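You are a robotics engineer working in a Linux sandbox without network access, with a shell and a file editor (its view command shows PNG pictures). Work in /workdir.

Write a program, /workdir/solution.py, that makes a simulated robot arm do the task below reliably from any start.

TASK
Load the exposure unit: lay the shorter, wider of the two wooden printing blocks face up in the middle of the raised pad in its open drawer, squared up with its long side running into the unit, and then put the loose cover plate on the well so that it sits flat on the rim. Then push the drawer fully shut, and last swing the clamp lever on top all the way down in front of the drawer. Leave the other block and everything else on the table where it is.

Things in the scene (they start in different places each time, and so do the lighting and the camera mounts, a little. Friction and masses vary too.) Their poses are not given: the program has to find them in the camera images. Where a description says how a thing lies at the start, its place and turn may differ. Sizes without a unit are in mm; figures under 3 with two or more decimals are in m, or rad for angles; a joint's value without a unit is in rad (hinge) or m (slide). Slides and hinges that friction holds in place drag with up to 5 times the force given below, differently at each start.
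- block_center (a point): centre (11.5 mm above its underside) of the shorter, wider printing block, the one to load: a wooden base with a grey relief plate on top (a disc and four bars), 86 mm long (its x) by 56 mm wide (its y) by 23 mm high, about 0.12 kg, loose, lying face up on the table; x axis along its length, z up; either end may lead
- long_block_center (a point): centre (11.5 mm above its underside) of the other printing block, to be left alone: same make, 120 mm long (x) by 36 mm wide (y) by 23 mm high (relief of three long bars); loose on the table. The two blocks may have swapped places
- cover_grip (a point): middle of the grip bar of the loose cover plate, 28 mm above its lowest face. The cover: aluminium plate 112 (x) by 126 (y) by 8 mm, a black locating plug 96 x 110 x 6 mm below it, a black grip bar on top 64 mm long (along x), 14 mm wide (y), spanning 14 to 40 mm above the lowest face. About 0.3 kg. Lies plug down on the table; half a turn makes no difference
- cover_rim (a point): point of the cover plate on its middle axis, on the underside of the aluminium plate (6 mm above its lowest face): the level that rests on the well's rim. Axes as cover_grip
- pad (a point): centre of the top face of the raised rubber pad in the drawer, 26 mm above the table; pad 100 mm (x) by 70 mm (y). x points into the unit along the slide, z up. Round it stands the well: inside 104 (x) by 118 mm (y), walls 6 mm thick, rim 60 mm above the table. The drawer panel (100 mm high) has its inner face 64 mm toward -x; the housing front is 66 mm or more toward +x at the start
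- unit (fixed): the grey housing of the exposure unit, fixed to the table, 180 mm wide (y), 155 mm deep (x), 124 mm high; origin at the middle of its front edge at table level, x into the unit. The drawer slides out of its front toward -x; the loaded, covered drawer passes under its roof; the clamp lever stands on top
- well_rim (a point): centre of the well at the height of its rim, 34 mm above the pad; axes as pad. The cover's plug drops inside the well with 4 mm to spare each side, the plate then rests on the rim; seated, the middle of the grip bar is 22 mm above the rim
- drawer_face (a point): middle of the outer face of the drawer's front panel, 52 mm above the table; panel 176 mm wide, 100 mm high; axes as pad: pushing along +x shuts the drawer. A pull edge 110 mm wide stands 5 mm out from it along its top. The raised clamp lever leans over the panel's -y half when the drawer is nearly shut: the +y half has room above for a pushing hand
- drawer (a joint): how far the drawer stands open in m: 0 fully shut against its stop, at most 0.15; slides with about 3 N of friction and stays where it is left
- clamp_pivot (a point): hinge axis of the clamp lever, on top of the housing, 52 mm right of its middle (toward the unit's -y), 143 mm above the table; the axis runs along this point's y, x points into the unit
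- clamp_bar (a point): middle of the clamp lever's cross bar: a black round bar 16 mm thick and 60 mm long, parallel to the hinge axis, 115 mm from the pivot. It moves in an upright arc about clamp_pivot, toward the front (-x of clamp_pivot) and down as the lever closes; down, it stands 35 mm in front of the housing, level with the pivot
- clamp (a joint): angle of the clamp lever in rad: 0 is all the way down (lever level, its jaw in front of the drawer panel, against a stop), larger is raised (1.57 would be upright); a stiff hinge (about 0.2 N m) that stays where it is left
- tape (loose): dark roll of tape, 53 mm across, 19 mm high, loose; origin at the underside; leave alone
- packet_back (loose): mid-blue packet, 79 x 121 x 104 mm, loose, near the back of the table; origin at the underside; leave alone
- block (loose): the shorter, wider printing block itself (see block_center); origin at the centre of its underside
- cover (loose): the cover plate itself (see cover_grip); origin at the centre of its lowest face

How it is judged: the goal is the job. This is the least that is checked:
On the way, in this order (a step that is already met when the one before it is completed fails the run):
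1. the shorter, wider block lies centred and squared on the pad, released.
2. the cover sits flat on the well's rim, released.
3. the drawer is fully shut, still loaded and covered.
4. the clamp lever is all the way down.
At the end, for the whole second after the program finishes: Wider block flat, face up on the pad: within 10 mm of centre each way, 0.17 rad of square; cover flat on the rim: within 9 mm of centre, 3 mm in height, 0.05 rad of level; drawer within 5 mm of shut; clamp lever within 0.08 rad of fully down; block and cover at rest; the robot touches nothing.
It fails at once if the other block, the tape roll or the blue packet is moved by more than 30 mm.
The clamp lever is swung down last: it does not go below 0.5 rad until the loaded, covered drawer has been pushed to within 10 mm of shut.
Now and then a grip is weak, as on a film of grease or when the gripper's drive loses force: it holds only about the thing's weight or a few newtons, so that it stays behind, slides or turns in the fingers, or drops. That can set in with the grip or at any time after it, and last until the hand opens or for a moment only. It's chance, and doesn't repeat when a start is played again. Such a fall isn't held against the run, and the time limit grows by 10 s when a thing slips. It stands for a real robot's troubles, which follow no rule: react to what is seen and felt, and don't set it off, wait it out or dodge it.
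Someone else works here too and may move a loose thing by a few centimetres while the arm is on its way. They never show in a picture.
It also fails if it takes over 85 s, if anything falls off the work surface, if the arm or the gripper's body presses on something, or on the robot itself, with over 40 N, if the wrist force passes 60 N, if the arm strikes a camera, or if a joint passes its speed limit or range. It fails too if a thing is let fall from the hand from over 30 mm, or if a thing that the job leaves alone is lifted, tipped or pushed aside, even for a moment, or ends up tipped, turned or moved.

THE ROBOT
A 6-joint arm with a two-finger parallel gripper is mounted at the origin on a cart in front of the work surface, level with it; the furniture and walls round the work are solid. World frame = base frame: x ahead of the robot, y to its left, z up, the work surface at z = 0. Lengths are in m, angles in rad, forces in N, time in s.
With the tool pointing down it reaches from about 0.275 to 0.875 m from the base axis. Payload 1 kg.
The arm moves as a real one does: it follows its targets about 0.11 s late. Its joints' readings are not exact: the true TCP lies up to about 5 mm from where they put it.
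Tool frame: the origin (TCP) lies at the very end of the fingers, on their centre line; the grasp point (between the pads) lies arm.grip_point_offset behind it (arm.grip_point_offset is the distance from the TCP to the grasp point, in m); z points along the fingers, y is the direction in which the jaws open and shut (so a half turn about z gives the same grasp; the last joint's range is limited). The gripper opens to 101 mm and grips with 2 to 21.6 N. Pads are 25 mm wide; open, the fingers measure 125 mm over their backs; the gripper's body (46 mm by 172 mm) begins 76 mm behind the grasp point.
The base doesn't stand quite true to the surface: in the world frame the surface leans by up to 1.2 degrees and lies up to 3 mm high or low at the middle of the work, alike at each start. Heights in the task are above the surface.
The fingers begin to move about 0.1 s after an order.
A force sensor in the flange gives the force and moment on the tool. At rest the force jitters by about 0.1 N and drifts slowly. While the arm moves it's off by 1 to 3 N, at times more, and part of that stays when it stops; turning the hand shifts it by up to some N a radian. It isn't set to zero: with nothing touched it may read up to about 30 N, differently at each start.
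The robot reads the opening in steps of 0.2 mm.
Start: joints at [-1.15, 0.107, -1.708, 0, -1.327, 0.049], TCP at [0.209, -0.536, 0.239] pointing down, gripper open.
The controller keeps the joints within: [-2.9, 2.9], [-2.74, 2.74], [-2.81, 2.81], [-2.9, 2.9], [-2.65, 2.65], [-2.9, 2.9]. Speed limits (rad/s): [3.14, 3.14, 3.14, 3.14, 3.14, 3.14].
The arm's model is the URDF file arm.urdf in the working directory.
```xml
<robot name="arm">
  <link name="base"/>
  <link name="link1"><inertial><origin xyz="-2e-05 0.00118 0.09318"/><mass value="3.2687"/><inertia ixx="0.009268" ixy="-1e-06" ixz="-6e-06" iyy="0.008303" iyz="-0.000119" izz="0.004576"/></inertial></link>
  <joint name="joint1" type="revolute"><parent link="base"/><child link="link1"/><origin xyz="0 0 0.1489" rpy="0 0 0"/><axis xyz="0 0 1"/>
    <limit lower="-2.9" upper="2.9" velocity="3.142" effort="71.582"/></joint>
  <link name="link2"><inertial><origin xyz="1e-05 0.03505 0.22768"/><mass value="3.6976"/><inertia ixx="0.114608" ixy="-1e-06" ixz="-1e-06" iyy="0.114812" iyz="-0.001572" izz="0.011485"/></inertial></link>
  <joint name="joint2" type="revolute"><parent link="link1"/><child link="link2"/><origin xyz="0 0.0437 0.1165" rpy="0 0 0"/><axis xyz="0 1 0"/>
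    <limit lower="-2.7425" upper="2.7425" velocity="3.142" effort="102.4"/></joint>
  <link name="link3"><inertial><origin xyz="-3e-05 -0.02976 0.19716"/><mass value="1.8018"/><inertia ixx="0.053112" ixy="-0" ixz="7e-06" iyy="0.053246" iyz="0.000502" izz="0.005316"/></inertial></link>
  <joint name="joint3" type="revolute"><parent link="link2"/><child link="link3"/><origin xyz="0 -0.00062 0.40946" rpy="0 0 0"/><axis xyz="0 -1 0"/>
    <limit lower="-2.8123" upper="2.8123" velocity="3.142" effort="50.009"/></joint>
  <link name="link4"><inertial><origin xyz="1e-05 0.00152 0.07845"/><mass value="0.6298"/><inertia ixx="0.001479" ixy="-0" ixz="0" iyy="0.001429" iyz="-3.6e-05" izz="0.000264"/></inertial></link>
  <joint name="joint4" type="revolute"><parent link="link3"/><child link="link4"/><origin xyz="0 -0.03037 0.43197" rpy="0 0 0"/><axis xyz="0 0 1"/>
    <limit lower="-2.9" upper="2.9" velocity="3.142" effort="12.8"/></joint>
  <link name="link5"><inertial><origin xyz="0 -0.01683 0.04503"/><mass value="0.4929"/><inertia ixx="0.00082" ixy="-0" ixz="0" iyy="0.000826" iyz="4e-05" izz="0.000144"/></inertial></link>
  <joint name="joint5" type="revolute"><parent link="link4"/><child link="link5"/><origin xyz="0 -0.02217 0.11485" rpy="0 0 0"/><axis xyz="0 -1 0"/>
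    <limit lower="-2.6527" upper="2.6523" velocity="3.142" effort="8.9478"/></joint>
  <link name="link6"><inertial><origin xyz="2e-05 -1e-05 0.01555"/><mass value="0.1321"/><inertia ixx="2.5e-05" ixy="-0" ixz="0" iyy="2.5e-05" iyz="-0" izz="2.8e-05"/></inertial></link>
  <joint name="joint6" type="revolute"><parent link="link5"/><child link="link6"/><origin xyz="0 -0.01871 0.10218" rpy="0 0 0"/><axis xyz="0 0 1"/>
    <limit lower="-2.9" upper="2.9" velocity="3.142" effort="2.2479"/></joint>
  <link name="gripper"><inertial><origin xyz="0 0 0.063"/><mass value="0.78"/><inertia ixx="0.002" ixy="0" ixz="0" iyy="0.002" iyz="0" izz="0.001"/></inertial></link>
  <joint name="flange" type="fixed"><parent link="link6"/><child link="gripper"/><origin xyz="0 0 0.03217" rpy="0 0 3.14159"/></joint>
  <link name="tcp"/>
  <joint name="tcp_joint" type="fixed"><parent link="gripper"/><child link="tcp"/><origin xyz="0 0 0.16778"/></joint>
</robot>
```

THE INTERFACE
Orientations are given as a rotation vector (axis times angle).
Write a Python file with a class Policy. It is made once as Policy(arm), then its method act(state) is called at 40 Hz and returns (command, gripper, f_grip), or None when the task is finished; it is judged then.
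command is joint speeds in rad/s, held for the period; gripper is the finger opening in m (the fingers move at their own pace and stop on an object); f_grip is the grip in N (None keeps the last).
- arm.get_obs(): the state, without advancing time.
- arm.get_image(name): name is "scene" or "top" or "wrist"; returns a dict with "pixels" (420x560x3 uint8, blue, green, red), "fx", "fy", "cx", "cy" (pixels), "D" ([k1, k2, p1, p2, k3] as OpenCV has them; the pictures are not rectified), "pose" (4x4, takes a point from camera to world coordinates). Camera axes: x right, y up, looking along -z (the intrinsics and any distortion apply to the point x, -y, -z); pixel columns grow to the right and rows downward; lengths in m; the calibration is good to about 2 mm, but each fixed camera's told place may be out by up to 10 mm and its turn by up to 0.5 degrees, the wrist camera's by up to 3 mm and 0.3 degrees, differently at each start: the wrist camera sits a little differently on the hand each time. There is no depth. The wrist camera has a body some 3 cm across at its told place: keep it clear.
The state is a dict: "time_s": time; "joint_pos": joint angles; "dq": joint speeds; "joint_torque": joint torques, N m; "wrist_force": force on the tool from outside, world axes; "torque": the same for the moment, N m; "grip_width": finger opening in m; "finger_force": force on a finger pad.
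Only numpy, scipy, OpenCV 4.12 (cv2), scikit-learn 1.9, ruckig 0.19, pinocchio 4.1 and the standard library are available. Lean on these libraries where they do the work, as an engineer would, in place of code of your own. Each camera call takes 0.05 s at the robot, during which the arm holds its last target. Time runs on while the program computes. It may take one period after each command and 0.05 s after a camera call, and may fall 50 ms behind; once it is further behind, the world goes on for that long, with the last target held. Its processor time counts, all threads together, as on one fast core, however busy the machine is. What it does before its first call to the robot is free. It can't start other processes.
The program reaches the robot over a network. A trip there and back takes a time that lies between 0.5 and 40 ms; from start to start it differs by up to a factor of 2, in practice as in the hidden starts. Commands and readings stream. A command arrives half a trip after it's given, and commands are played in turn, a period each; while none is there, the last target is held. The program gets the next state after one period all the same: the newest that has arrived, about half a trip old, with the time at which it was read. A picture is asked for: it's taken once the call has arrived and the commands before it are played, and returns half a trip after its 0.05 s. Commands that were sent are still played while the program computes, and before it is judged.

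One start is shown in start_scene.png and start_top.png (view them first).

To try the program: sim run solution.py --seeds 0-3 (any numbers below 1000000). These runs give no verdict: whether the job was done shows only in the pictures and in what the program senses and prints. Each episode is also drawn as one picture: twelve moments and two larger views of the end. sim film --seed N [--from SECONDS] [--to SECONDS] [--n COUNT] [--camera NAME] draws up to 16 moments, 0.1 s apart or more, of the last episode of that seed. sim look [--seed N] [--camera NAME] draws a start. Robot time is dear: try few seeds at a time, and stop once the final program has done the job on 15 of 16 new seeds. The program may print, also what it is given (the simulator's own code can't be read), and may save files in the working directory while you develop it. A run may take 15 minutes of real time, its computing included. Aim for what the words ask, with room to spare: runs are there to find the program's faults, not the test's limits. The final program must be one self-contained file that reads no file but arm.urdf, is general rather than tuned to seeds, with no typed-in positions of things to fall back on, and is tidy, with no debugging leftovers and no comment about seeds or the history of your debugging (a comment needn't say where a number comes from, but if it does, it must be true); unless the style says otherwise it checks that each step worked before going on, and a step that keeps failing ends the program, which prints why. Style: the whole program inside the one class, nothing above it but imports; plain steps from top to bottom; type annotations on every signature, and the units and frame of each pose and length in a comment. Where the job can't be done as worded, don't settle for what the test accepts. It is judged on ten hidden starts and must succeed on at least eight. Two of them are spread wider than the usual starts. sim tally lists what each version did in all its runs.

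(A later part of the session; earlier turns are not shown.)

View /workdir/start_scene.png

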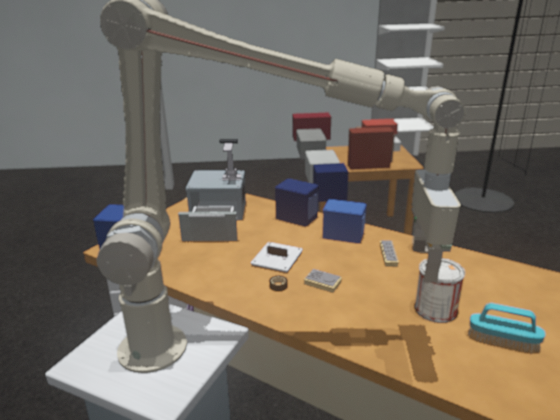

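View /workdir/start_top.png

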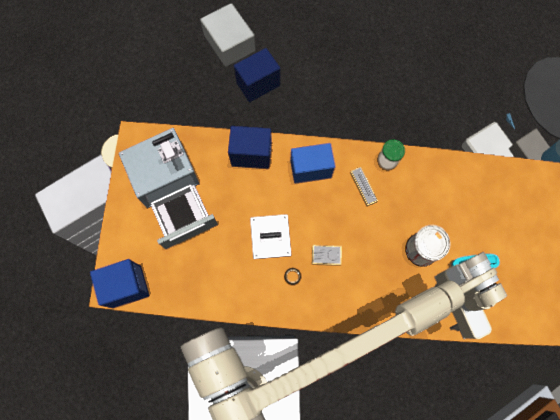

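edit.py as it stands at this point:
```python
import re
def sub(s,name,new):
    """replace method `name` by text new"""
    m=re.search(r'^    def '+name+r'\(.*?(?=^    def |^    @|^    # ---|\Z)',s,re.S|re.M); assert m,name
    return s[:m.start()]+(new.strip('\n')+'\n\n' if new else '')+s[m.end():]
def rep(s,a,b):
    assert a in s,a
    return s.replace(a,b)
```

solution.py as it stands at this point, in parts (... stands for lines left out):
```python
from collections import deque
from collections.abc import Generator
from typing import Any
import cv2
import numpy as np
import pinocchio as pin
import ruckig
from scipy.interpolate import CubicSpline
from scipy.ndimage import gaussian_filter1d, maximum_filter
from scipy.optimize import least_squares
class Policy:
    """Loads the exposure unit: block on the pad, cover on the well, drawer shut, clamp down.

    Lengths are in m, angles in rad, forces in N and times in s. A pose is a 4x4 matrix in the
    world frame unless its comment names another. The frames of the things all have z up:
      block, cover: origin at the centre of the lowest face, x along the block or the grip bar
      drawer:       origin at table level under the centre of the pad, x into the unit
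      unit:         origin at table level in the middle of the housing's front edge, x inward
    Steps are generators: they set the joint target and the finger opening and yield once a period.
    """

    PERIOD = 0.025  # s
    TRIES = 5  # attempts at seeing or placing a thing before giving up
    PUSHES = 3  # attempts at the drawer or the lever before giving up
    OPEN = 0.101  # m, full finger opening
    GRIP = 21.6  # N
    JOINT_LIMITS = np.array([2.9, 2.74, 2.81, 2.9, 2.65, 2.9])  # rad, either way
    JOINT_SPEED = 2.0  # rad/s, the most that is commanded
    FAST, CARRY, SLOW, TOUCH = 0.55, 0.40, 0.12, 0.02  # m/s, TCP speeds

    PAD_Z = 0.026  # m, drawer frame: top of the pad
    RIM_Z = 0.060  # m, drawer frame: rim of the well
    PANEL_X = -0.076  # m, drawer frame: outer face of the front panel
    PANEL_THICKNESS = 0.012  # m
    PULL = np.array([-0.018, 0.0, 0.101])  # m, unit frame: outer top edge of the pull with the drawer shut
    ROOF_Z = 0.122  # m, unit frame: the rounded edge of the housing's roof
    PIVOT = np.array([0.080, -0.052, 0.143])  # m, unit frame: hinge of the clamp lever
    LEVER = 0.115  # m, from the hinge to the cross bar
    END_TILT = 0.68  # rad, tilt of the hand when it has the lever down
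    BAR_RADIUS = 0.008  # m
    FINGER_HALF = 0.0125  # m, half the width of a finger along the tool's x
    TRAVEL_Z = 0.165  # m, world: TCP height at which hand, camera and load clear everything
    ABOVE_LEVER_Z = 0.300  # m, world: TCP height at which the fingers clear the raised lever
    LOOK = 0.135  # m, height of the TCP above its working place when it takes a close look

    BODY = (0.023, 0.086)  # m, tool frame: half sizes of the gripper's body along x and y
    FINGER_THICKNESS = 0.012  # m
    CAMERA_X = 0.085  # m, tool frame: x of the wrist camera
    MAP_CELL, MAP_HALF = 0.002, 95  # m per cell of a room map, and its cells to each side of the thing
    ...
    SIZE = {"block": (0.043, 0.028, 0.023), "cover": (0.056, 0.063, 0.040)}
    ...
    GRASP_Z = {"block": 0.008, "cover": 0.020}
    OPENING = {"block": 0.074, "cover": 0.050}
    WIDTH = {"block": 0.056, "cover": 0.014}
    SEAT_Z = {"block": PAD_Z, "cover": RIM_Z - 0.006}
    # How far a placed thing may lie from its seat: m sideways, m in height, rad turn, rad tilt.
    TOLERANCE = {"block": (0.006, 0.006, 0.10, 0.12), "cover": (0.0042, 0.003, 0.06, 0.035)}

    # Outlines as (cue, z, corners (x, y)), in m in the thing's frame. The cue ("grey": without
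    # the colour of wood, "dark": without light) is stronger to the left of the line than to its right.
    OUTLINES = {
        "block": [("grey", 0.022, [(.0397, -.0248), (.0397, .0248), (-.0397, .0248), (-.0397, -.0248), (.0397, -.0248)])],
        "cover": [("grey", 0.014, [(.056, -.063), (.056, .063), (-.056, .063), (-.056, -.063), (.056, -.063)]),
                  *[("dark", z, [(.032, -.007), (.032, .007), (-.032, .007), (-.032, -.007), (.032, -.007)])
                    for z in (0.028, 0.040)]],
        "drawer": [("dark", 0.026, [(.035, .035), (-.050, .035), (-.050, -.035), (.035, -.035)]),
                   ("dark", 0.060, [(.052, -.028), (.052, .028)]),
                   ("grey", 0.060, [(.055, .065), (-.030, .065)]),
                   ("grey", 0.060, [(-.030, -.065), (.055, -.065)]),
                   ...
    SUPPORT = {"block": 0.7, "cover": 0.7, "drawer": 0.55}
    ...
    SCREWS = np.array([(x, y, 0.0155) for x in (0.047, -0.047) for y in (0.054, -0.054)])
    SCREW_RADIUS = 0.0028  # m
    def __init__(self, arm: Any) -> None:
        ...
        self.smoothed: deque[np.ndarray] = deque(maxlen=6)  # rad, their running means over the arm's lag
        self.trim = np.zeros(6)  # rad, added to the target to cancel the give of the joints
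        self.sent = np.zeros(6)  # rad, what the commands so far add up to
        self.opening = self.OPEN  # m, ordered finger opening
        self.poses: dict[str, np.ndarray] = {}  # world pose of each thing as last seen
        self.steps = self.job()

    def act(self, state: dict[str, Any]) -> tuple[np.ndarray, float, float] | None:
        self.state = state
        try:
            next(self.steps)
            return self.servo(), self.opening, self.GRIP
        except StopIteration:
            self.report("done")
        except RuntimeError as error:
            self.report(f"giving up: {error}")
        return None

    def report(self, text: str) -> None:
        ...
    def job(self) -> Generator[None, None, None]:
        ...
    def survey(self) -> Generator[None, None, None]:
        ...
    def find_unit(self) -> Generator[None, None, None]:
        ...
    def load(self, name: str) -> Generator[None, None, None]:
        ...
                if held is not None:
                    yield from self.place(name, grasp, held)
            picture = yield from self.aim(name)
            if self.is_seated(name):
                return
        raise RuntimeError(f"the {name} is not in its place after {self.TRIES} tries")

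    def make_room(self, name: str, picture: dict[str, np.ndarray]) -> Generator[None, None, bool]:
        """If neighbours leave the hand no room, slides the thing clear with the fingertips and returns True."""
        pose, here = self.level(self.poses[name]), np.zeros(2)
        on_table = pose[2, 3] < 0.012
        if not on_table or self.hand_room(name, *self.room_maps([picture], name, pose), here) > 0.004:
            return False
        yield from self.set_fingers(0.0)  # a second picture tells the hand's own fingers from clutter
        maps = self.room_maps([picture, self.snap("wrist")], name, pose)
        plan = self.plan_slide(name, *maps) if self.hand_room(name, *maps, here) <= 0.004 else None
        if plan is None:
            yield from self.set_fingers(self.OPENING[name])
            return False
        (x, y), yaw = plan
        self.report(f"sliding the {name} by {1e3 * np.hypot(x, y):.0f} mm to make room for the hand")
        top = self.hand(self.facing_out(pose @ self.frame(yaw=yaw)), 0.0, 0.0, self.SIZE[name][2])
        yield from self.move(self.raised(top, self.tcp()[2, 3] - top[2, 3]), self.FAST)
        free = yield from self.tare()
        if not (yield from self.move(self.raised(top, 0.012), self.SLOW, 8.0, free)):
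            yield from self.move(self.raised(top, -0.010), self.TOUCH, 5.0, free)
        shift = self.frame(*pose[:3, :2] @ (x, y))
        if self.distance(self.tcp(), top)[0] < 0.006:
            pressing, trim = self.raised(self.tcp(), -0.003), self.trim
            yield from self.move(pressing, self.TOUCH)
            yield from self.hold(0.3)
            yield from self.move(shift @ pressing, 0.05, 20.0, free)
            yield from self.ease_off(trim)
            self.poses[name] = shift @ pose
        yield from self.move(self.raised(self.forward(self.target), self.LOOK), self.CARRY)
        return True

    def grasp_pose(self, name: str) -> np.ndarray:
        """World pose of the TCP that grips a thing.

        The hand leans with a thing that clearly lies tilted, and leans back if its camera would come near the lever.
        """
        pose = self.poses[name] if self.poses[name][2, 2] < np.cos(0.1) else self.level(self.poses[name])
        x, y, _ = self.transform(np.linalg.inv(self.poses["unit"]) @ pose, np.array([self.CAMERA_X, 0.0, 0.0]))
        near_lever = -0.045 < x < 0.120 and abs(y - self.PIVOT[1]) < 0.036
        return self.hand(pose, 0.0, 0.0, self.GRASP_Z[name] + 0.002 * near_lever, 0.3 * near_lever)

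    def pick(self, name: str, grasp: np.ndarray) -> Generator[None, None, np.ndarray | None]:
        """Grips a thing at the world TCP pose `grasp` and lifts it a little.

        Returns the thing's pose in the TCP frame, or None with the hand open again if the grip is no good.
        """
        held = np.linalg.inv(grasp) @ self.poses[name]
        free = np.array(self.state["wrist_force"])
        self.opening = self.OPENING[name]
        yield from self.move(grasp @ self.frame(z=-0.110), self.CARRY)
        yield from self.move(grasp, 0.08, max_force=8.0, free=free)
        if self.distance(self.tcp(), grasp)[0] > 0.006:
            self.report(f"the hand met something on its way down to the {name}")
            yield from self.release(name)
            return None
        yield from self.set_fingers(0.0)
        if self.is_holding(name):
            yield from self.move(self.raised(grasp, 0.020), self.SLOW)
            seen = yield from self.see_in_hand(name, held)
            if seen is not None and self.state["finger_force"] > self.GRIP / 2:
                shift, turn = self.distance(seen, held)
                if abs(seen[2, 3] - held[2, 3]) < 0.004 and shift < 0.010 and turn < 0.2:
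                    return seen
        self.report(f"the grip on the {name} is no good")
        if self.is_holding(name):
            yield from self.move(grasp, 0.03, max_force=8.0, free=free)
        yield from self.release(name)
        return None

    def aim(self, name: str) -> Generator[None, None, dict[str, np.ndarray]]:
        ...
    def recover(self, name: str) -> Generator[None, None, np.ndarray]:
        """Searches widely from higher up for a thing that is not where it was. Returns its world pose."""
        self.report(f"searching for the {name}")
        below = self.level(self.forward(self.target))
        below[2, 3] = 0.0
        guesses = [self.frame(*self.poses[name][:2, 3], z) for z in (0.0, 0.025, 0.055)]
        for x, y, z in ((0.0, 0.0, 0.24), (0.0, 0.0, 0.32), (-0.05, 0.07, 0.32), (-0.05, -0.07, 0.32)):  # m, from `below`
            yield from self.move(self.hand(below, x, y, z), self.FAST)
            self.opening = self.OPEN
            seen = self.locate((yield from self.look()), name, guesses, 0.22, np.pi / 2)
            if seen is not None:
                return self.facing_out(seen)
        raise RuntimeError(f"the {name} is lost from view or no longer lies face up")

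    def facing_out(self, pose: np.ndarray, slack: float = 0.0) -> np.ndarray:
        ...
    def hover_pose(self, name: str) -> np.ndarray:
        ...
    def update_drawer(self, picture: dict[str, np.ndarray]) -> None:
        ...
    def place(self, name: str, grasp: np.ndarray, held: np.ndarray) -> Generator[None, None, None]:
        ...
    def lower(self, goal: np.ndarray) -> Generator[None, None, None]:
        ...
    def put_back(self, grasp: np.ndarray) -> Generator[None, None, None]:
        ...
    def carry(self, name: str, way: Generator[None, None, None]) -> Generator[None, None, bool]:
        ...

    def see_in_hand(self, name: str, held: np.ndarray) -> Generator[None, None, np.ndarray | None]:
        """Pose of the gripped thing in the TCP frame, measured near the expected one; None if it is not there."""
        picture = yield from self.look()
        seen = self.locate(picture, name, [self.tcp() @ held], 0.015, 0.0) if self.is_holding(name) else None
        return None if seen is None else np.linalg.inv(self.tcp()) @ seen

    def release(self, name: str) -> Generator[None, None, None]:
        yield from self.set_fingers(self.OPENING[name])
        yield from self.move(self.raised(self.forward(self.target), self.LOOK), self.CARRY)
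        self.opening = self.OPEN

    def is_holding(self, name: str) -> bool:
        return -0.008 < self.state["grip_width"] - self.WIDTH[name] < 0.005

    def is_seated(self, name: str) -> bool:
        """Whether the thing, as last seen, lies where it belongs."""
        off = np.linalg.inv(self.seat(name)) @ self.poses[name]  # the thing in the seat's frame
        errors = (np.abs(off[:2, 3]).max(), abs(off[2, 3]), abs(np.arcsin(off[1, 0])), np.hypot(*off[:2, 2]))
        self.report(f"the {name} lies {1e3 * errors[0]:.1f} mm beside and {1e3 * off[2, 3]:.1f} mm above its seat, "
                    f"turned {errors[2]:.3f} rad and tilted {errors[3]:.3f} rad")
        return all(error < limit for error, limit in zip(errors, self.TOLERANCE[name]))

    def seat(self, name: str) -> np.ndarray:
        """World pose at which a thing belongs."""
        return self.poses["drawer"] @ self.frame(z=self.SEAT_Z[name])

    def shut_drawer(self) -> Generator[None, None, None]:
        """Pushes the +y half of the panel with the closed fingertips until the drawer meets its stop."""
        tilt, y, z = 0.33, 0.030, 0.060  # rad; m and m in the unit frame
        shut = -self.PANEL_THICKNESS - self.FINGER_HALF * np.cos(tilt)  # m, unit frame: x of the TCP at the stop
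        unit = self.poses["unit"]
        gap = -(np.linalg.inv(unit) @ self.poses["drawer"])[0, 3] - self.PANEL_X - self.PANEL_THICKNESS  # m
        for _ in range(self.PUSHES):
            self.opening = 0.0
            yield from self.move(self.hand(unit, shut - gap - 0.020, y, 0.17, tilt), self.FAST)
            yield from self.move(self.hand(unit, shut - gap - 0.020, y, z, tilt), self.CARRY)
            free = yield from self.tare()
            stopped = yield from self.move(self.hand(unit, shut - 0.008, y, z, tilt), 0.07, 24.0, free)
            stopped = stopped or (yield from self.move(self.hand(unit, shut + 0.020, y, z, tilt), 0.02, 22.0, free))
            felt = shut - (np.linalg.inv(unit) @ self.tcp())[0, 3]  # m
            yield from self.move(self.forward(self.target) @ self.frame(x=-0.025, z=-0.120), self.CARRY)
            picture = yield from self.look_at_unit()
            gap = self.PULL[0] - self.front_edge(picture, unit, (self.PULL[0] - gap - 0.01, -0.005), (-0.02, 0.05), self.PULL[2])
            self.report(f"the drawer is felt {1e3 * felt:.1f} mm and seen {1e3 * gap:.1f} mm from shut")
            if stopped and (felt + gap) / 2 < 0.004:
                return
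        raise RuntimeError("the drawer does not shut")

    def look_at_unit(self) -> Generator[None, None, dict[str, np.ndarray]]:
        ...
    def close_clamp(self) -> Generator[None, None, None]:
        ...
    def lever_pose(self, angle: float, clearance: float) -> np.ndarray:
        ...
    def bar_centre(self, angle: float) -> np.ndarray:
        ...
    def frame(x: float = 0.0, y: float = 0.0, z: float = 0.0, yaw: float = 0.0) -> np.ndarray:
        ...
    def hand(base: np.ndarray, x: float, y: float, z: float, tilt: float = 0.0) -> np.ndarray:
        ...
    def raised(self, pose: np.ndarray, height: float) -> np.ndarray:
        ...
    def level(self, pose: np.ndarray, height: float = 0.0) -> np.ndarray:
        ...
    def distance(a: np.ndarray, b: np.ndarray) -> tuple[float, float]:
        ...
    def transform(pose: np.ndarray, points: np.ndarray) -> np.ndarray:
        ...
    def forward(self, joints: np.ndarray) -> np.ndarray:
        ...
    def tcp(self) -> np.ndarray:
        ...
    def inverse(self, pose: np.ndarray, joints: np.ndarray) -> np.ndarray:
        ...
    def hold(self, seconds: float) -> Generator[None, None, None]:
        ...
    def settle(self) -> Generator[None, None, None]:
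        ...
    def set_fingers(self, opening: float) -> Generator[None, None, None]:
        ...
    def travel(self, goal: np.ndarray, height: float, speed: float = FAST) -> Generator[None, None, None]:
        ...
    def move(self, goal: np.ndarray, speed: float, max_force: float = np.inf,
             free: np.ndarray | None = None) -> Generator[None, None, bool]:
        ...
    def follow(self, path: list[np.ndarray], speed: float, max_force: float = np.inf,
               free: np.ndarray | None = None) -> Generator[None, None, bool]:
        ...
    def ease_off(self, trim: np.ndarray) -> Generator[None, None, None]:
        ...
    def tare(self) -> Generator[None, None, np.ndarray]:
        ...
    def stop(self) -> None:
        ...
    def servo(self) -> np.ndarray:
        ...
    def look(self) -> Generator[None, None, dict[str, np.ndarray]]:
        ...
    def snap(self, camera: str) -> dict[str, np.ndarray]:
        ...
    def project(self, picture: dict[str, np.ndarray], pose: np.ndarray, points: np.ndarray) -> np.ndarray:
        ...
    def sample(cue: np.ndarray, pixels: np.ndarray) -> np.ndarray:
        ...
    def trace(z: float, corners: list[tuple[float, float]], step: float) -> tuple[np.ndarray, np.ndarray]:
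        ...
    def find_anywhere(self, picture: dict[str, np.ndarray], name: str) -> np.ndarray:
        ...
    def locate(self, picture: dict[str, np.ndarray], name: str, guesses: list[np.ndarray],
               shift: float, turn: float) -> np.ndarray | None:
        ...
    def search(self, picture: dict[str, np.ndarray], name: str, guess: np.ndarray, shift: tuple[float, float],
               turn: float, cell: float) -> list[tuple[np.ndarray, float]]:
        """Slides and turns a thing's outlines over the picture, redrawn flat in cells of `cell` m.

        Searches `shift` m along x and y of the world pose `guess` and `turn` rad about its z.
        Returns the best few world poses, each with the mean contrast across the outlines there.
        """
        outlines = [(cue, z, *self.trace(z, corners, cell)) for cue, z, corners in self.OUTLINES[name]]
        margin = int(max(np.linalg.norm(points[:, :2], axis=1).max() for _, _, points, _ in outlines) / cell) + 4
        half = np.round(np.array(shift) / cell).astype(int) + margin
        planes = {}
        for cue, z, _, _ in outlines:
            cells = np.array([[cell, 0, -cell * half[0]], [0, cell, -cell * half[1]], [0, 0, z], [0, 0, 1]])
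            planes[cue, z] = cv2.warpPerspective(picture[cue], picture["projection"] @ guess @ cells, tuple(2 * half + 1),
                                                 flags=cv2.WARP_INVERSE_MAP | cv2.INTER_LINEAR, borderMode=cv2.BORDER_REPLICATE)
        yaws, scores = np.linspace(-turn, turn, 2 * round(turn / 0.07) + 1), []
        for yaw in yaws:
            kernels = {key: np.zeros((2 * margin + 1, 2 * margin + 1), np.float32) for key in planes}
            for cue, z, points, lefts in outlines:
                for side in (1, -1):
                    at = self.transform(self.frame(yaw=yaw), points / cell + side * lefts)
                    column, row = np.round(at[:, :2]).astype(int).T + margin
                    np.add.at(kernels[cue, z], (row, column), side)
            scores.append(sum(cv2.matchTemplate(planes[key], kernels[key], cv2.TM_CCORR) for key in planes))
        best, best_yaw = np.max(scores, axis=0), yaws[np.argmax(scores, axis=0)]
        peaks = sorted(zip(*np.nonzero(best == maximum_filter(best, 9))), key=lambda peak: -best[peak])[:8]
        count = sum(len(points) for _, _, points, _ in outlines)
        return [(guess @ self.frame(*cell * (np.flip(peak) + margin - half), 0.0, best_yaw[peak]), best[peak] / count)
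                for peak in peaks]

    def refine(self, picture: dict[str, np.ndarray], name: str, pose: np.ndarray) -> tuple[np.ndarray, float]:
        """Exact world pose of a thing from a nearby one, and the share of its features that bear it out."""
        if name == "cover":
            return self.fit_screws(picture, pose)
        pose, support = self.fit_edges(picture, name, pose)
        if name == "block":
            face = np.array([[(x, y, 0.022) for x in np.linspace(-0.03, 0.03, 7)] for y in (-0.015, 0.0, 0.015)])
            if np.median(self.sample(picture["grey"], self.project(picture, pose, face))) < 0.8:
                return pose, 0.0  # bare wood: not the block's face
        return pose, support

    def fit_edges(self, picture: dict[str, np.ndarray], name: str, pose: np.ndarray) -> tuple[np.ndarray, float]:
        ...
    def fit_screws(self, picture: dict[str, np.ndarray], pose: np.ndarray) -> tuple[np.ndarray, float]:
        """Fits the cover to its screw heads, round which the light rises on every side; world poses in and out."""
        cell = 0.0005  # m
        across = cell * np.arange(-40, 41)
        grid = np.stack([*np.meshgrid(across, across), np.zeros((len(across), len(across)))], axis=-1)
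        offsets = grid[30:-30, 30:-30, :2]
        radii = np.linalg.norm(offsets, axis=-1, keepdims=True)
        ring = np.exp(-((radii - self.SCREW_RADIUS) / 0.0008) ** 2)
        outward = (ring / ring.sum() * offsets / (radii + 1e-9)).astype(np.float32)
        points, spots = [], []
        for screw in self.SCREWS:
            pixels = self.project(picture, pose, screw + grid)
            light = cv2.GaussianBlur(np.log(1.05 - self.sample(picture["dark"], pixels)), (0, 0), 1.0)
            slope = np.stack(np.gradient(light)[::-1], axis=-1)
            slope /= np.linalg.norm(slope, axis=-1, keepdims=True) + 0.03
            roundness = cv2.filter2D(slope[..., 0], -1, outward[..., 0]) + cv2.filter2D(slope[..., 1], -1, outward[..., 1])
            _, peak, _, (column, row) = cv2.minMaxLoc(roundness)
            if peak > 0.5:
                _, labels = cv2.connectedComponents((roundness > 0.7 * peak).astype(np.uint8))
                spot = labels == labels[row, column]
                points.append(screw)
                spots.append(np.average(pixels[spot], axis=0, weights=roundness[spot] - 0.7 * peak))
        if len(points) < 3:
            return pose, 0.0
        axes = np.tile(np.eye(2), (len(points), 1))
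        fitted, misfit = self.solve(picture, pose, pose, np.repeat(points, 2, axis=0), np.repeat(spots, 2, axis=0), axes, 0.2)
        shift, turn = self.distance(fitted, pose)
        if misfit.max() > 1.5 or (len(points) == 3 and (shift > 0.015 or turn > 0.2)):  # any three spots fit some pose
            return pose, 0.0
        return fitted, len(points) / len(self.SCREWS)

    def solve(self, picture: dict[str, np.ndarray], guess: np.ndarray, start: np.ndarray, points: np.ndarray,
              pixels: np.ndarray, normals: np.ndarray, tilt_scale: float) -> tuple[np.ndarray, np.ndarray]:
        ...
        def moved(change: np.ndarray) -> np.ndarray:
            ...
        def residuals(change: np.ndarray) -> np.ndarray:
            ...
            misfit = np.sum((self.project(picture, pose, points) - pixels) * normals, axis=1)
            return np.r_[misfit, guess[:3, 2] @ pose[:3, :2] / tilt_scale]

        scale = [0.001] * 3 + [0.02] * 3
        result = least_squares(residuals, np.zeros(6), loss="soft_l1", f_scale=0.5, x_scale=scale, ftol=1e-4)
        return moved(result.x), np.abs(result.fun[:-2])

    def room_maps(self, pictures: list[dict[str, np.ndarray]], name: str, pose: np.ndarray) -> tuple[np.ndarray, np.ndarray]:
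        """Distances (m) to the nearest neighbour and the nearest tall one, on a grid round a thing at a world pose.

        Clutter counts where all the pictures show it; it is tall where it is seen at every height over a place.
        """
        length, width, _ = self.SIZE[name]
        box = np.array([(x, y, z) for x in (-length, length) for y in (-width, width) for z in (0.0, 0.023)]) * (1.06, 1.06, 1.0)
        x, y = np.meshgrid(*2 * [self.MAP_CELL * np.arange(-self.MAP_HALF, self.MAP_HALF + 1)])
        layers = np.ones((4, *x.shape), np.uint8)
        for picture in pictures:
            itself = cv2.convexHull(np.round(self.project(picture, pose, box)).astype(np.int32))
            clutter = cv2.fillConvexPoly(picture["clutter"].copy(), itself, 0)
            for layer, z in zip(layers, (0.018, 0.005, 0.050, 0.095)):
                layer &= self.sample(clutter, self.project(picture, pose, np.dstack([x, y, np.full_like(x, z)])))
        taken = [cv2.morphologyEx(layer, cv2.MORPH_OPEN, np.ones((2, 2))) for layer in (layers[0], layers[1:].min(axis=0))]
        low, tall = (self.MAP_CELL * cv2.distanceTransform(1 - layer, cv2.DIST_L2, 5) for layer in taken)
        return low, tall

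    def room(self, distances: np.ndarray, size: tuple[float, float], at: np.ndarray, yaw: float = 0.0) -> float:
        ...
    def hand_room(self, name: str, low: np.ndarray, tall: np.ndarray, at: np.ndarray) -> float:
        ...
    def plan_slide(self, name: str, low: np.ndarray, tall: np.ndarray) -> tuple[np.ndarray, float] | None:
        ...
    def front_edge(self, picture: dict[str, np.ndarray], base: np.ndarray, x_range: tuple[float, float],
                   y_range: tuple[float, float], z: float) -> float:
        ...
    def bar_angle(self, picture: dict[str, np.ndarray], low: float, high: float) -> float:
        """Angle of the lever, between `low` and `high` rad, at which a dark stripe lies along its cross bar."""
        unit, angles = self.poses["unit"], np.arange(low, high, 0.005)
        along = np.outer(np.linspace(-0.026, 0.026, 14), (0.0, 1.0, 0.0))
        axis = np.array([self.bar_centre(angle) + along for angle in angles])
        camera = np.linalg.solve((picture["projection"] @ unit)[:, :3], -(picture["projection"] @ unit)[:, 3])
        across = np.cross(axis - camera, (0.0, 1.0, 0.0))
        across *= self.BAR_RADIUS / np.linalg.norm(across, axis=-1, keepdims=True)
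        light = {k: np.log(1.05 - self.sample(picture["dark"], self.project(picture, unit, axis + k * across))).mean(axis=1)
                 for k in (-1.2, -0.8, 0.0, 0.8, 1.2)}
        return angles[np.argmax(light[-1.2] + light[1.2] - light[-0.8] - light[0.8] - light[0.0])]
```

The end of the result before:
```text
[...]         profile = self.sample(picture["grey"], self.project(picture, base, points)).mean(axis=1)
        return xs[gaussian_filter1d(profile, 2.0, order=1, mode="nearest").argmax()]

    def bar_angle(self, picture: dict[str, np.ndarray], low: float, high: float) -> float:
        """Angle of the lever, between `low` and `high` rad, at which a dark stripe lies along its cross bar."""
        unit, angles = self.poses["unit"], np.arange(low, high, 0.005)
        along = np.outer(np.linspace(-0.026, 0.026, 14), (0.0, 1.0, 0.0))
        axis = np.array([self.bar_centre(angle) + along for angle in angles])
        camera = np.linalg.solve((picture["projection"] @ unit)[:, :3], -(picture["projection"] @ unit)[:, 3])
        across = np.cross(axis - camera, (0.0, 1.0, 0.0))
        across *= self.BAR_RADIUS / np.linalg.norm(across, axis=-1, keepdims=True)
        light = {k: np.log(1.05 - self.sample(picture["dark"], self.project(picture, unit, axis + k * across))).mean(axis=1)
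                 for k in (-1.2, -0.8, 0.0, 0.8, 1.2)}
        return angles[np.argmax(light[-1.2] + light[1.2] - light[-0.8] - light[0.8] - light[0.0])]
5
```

```bash
cd /workdir; python - <<'E'
from edit import *
s=open('solution.py').read()
def take(s,name):
    m=re.search(r'^    def '+name+r'\(.*?(?=^    def |^    @|^    # ---|\Z)',s,re.S|re.M); return s[:m.start()]+s[m.end():],m.group(0)
order='load aim hover_pose facing_out update_drawer recover make_room grasp_pose pick see_in_hand is_holding place carry lower put_back release is_seated seat'.split()
parts=[]
for n in order: s,t=take(s,n); parts.append(t)
s=rep(s,'    def shut_drawer(',''.join(parts)+'    def shut_drawer(')
R=[('''    Steps are generators''','''    Numbers given to `hand` are m in the frame named first; `raised` shifts by m along the world's z;
    a `frame` that multiplies a pose from the right is in that pose's own frame (the tool's, for a TCP).
    Steps are generators'''),
('TCP height at which hand, camera and load clear everything','TCP height at which a load clears the table\'s things, the camera the lever'),
('''        "block": [("grey", 0.022, [(.0397, -.0248), (.0397, .0248), (-.0397, .0248), (-.0397, -.0248), (.0397, -.0248)])],''','''        "block": [("grey", 0.022, [(.0397, -.0248), (.0397, .0248), (-.0397, .0248), (-.0397, -.0248),
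                                   (.0397, -.0248)])],'''),
('''    def act(self, state: dict[str, Any]) -> tuple[np.ndarray, float, float] | None:
''','''    def act(self, state: dict[str, Any]) -> tuple[np.ndarray, float, float] | None:
        """Runs the job for one period. Returns joint speeds (rad/s), opening (m) and grip (N), or None at the end."""
'''),
('''        for x, y, z in ((0.0, 0.0, 0.24), (0.0, 0.0, 0.32), (-0.05, 0.07, 0.32), (-0.05, -0.07, 0.32)):  # m, from `below`
''','''        views = ((0.0, 0.0, 0.24), (0.0, 0.0, 0.32), (-0.05, 0.07, 0.32), (-0.05, -0.07, 0.32))  # m, frame `below`
        for x, y, z in views:
'''),
('below = self.level(self.forward(self.target))\n','below = self.level(self.forward(self.target))  # world pose of the table under the hand\n'),
('''    def release(self, name: str) -> Generator[None, None, None]:
''','''    def release(self, name: str) -> Generator[None, None, None]:
        """Opens the fingers just enough to free the thing and rises straight up."""
'''),
('''    def is_holding(self, name: str) -> bool:
''','''    def is_holding(self, name: str) -> bool:
        """Whether the fingers stand as far apart as the thing is wide, to within a few mm."""
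'''),
('''        (x, y), yaw = plan
''','''        (x, y), yaw = plan  # m and rad in the thing's frame
'''),
('shift = self.frame(*pose[:3, :2] @ (x, y))\n','shift = self.frame(*pose[:3, :2] @ (x, y))  # the slide in the world frame\n'),
('''        x, y, _ = self.transform(np.linalg.inv(self.poses["unit"]) @ pose, np.array([self.CAMERA_X, 0.0, 0.0]))
''','''        camera = np.linalg.inv(self.poses["unit"]) @ pose @ self.frame(x=self.CAMERA_X)  # under the camera, unit frame
        x, y = camera[:2, 3]
'''),
('held = np.linalg.inv(grasp) @ self.poses[name]\n','held = np.linalg.inv(grasp) @ self.poses[name]  # expected pose of the thing in the TCP frame\n'),
('''            gap = self.PULL[0] - self.front_edge(picture, unit, (self.PULL[0] - gap - 0.01, -0.005), (-0.02, 0.05), self.PULL[2])
''','''            pull = self.front_edge(picture, unit, (self.PULL_X - gap - 0.01, -0.005), (-0.02, 0.05), self.PULL_Z)
            gap = self.PULL_X - pull  # m, how far the drawer is seen to stand open
'''),
('self.tcp())[0, 3]  # m\n','self.tcp())[0, 3]  # m, how far it is felt to stand open\n'),
('PULL = np.array([-0.018, 0.0, 0.101])','PULL_X, PULL_Z = -0.018, 0.101'),
('''            planes[cue, z] = cv2.warpPerspective(picture[cue], picture["projection"] @ guess @ cells, tuple(2 * half + 1),
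                                                 flags=cv2.WARP_INVERSE_MAP | cv2.INTER_LINEAR, borderMode=cv2.BORDER_REPLICATE)''','''            planes[cue, z] = cv2.warpPerspective(
                picture[cue], picture["projection"] @ guess @ cells, tuple(2 * half + 1),
                flags=cv2.WARP_INVERSE_MAP | cv2.INTER_LINEAR, borderMode=cv2.BORDER_REPLICATE)'''),
('roundness = cv2.filter2D(slope[..., 0], -1, outward[..., 0]) + cv2.filter2D(slope[..., 1], -1, outward[..., 1])','roundness = sum(cv2.filter2D(slope[..., axis], -1, outward[..., axis]) for axis in (0, 1))'),
('''        fitted, misfit = self.solve(picture, pose, pose, np.repeat(points, 2, axis=0), np.repeat(spots, 2, axis=0), axes, 0.2)''','''        fitted, misfit = self.solve(picture, pose, pose, np.repeat(points, 2, 0), np.repeat(spots, 2, 0), axes, 0.2)'''),
('''name: str, pose: np.ndarray) -> tuple[np.ndarray, np.ndarray]:
        """Distances''','''name: str,
                  pose: np.ndarray) -> tuple[np.ndarray, np.ndarray]:
        """Distances'''),
('''        box = np.array([(x, y, z) for x in (-length, length) for y in (-width, width) for z in (0.0, 0.023)]) * (1.06, 1.06, 1.0)''','''        box = np.array([(1.06 * x, 1.06 * y, z) for x in (-length, length) for y in (-width, width)
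                        for z in (0.0, 0.023)])  # m, thing's frame: the thing itself, which is not clutter'''),
('''        taken = [cv2.morphologyEx(layer, cv2.MORPH_OPEN, np.ones((2, 2))) for layer in (layers[0], layers[1:].min(axis=0))]''','''        taken = [cv2.morphologyEx(layer, cv2.MORPH_OPEN, np.ones((2, 2))) for layer in (layers[0], layers[1:].min(0))]'''),
('''        light = {k: np.log(1.05 - self.sample(picture["dark"], self.project(picture, unit, axis + k * across))).mean(axis=1)''','''        light = {k: np.log(1.05 - self.sample(picture["dark"], self.project(picture, unit, axis + k * across))).mean(1)'''),
('for y in (-0.015, 0.0, 0.015)])\n','for y in (-0.015, 0.0, 0.015)])  # m\n'),
]
for a,b in R: s=rep(s,a,b)
open('solution.py','w').write(s)
E
awk 'length>120{print FILENAME":"NR": "length}' solution.py; wc -l solution.py; sed -n '/def shut_drawer/,/def forward/p' solution.py | head -100; sim run solution.py --seeds 1000-1007 > fin1; grep -v "printed\|drawn" fin1 | cut -c1-200
```

```text
solution.py:197: 121
solution.py:611: 128
solution.py:717: 121
833 solution.py
    def shut_drawer(self) -> Generator[None, None, None]:
        """Pushes the +y half of the panel with the closed fingertips until the drawer meets its stop."""
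        tilt, y, z = 0.33, 0.030, 0.060  # rad; m and m in the unit frame
        shut = -self.PANEL_THICKNESS - self.FINGER_HALF * np.cos(tilt)  # m, unit frame: x of the TCP at the stop
        unit = self.poses["unit"]
        gap = -(np.linalg.inv(unit) @ self.poses["drawer"])[0, 3] - self.PANEL_X - self.PANEL_THICKNESS  # m
        for _ in range(self.PUSHES):
            self.opening = 0.0
            yield from self.move(self.hand(unit, shut - gap - 0.020, y, 0.17, tilt), self.FAST)
            yield from self.move(self.hand(unit, shut - gap - 0.020, y, z, tilt), self.CARRY)
            free = yield from self.tare()
            stopped = yield from self.move(self.hand(unit, shut - 0.008, y, z, tilt), 0.07, 24.0, free)
            stopped = stopped or (yield from self.move(self.hand(unit, shut + 0.020, y, z, tilt), 0.02, 22.0, free))
            felt = shut - (np.linalg.inv(unit) @ self.tcp())[0, 3]  # m, how far it is felt to stand open
            yield from self.move(self.forward(self.target) @ self.frame(x=-0.025, z=-0.120), self.CARRY)
            picture = yield from self.look_at_unit()
            pull = self.front_edge(picture, unit, (self.PULL_X - gap - 0.01, -0.005), (-0.02, 0.05), self.PULL_Z)
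            gap = self.PULL_X - pull  # m, how far the drawer is seen to stand open
            self.report(f"the drawer is felt {1e3 * felt:.1f} mm and seen {1e3 * gap:.1f} mm from shut")
            if stopped and (felt + gap) / 2 < 0.004:
                return
        raise RuntimeError("the drawer does not shut")

    def look_at_unit(self) -> Generator[None, None, dict[str, np.ndarray]]:
        """Takes a picture from high above the front of the housing."""
        self.opening = self.OPEN
        yield from self.move(self.hand(self.poses["unit"], -0.030, -0.010, self.ABOVE_LEVER_Z, 0.22), self.FAST)
        return (yield from self.look())

    def close_clamp(self) -> Generator[None, None, None]:
        """Sweeps the cross bar down its arc with the flanks of the fingers, one each side of the lever."""
        raised = self.bar_angle((yield from self.look_at_unit()), 0.5, 2.0)  # rad
        start = self.lever_pose(raised, 0.010)
        arc = [self.lever_pose(angle, np.interp(raised - angle, (0.0, 0.1), (0.010, 0.0)))
               for angle in np.linspace(raised, 0.0, 21)[1:]]
        pressed = self.raised(arc[-1] @ self.frame(x=-0.010), -0.018)  # beyond the stop, since the arm gives
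        for _ in range(self.PUSHES):
            self.opening = 0.030
            yield from self.travel(self.raised(start, 0.055), self.ABOVE_LEVER_Z)
            yield from self.move(start, self.SLOW)
            free = yield from self.tare()
            stopped = yield from self.follow(arc, 0.08, 26.0, free)
            stopped = stopped or (yield from self.move(pressed, 0.025, 20.0, free))
            felt = (np.linalg.inv(arc[-1]) @ self.tcp())[0, 3] / (self.LEVER * np.sin(self.END_TILT))  # rad
            yield from self.move(self.forward(self.target) @ self.frame(x=0.030), self.SLOW)
            yield from self.move(self.raised(self.forward(self.target), 0.040), self.CARRY)
            if not stopped or felt > 0.15:
                self.report("the lever's stop is not felt where it should be")
                continue
            self.opening = self.OPEN
            yield from self.move(self.hand(self.poses["unit"], 0.010, self.PIVOT[1], 0.210), self.CARRY)
            seen = self.bar_angle((yield from self.look()), -0.2, 0.5)
            self.report(f"the lever is felt at {felt:.3f} rad and seen at {seen:.3f} rad")
            if seen < 0.07:
                return
        raise RuntimeError("the clamp lever does not go down")

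    def lever_pose(self, angle: float, clearance: float) -> np.ndarray:
        """World pose of the TCP with the fingers `clearance` m behind the bar of the lever at `angle` rad."""
        tilt = np.interp(angle, (0.0, np.pi / 2), (self.END_TILT, 0.15))
        bar = self.bar_centre(angle)
        behind = self.frame(x=self.BAR_RADIUS + self.FINGER_HALF + clearance, z=0.014)  # in the tool frame
        return self.hand(self.poses["unit"], *bar, tilt) @ behind

    def bar_centre(self, angle: float) -> np.ndarray:
        """Middle of the lever's cross bar, m in the unit frame."""
        return self.PIVOT + self.LEVER * np.array([-np.cos(angle), 0.0, np.sin(angle)])

    # ------------------------------------------------------------------ geometry

    @staticmethod
    def frame(x: float = 0.0, y: float = 0.0, z: float = 0.0, yaw: float = 0.0) -> np.ndarray:
        """Pose at (x, y, z) m, turned by `yaw` rad about z, in whichever frame it is applied to."""
        return pin.SE3(pin.rpy.rpyToMatrix(0.0, 0.0, yaw), np.array([x, y, z])).homogeneous

    @staticmethod
    def hand(base: np.ndarray, x: float, y: float, z: float, tilt: float = 0.0) -> np.ndarray:
        """World pose of a TCP at (x, y, z) m in frame `base`, fingers down but `tilt` rad toward its +x."""
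        return base @ pin.SE3(pin.rpy.rpyToMatrix(np.pi, -tilt, 0.0), np.array([x, y, z])).homogeneous

    def raised(self, pose: np.ndarray, height: float) -> np.ndarray:
        """The world pose `height` m further up."""
        return self.frame(z=height) @ pose

    def level(self, pose: np.ndarray, height: float = 0.0) -> np.ndarray:
        """The world pose without its tilt, righted about the point `height` m up its z axis."""
        x, y, z = self.transform(pose, np.array([0.0, 0.0, height]))
        return self.frame(x, y, z - height, np.arctan2(pose[1, 0], pose[0, 0]))

    @staticmethod
    def distance(a: np.ndarray, b: np.ndarray) -> tuple[float, float]:
        """Shift (m) and turn (rad) between two poses in the same frame."""
        return np.linalg.norm(a[:3, 3] - b[:3, 3]), np.linalg.norm(pin.log3(a[:3, :3].T @ b[:3, :3]))

    @staticmethod
    def transform(pose: np.ndarray, points: np.ndarray) -> np.ndarray:
        """Takes points (m) from a pose's own frame to the frame that the pose is given in."""
        return points @ pose[:3, :3].T + pose[:3, 3]

    def forward(self, joints: np.ndarray) -> np.ndarray:
seed 1000: ran (57.29 s, 0.53 s of it while the program computed)
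  peaks (forces smoothed over 0.04 s; joint_speed as a share of its limit): {'wrist_N': 26.95, 'joint_speed': 0.56}; upsets: ['block was moved 30 mm at 6.3 s']
      9.2 s  sliding the block by 30 mm to make room for the hand
     16.4 s  the block lies 530.7 mm beside and -30.7 mm above its seat, turned 1.403 rad and tilted 0.010 rad
     27.0 s  the block lies 1.6 mm beside and -1.7 mm above its seat, turned 0.001 rad and tilted 0.001 rad
     39.6 s  the cover lies 0.8 mm beside and 1.3 mm above its seat, turned 0.001 rad and tilted 0.016 rad
     46.9 s  the drawer is felt 1.9 mm and seen 1.6 mm from shut
     55.9 s  the lever is felt at -0.008 rad and seen at 0.040 rad
     55.9 s  done
seed 1001: ran (46.56 s, 0.55 s of it while the program computed)
  peaks (forces smoothed over 0.04 s; joint_speed as a share of its limit): {'wrist_N': 32.66, 'joint_speed': 0.54}; upsets: ['block was moved 31 mm at 5.9 s']
     18.0 s  the block lies 3.3 mm beside and -1.3 mm above its seat, turned 0.000 rad and tilted 0.001 rad
     29.3 s  the cover lies 0.8 mm beside and 0.9 mm above its seat, turned 0.001 rad and tilted 0.008 rad
     36.5 s  the drawer is felt -0.6 mm and seen 2.8 mm from shut
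     45.2 s  the lever is felt at 0.067 rad and seen at 0.040 rad
     45.2 s  done
seed 1002: ran (46.03 s, 0.47 s of it while the program computed)
  peaks (forces smoothed over 0.04 s; joint_speed as a share of its limit): {'wrist_N': 33.08, 'joint_speed': 0.44}
     16.5 s  the block lies 3.7 mm beside and -1.3 mm above its seat, turned 0.002 rad and tilted 0.003 rad
     28.0 s  the cover lies 1.7 mm beside and 0.9 mm above its seat, turned 0.002 rad and tilted 0.007 rad
     35.4 s  the drawer is felt 0.6 mm and seen 2.2 mm from shut
     44.7 s  the lever is felt at -0.010 rad and seen at 0.025 rad
     44.7 s  done
seed 1003: ran (47.5 s, 0.46 s of it while the program computed)
  peaks (forces smoothed over 0.04 s; joint_speed as a share of its limit): {'wrist_N': 31.44, 'joint_speed': 0.43}; upsets: ['block was moved 34 mm at 5.7 s']
     18.3 s  the block lies 1.9 mm beside and -0.1 mm above its seat, turned 0.003 rad and tilted 0.006 rad
     29.4 s  the cover lies 0.1 mm beside and -0.5 mm above its seat, turned 0.002 rad and tilted 0.009 rad
     36.8 s  the drawer is felt -0.5 mm and seen 1.5 mm from shut
     46.1 s  the lever is felt at 0.019 rad and seen at 0.030 rad
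     46.1 s  done
seed 1004: ran (57.63 s, 0.55 s of it while the program computed)
  peaks (forces smoothed over 0.04 s; joint_speed as a share of its limit): {'wrist_N': 32.35, 'joint_speed': 0.58}; upsets: ['block was moved 32 mm at 6.2 s']
      9.0 s  sliding the block by 30 mm to make room for the hand
     16.7 s  the block lies 593.2 mm beside and -28.6 mm above its seat, turned 0.912 rad and tilted 0.002 rad
     27.4 s  the block lies 2.7 mm beside and -0.1 mm above its seat, turned 0.006 rad and tilted 0.004 rad
     39.3 s  the cover lies 1.4 mm beside and -0.0 mm above its seat, turned 0.002 rad and tilted 0.012 rad
     46.7 s  the drawer is felt -1.4 mm and seen 1.9 mm from shut
     56.3 s  the lever is felt at 0.000 rad and seen at 0.005 rad
     56.3 s  done
seed 1005: ran (49.36 s, 0.67 s of it while the program computed)
  peaks (forces smoothed over 0.04 s; joint_speed as a share of its limit): {'wrist_N': 32.74, 'joint_speed': 0.51}
     19.3 s  the block lies 0.9 mm beside and -1.1 mm above its seat, turned 0.002 rad and tilted 0.003 rad
     31.0 s  the cover lies 1.8 mm beside and 0.8 mm above its seat, turned 0.002 rad and tilted 0.016 rad
     38.2 s  the drawer is felt 3.4 mm and seen 2.5 mm from shut
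     48.0 s  the lever is felt at -0.029 rad and seen at 0.025 rad
     48.0 s  done
seed 1006: ran (46.48 s, 0.48 s of it while the program computed)
  peaks (forces smoothed over 0.04 s; joint_speed as a share of its limit): {'wrist_N': 28.49, 'joint_speed': 0.54}; upsets: ['block was moved 27 mm at 5.7 s']
     17.3 s  the block lies 1.1 mm beside and 0.0 mm above its seat, turned 0.004 rad and tilted 0.003 rad
     28.7 s  the cover lies 1.7 mm beside and 1.5 mm above its seat, turned 0.002 rad and tilted 0.015 rad
     36.0 s  the drawer is felt 2.8 mm and seen 0.2 mm from shut
     45.1 s  the lever is felt at 0.019 rad and seen at 0.025 rad
     45.1 s  done
seed 1007: ran (48.58 s, 0.52 s of it while the program computed)
  peaks (forces smoothed over 0.04 s; joint_speed as a share of its limit): {'wrist_N': 31.16, 'joint_speed': 0.61}; upsets: ['block was moved 19 mm at 6.1 s']
     18.3 s  the block lies 1.3 mm beside and -0.8 mm above its seat, turned 0.001 rad and tilted 0.002 rad
     30.1 s  the cover lies 1.9 mm beside and 1.1 mm above its seat, turned 0.001 rad and tilted 0.014 rad
     37.3 s  the drawer is felt 2.8 mm and seen 1.0 mm from shut
     47.2 s  the lever is felt at 0.004 rad and seen at 0.020 rad
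     47.2 s  done
8 run
```

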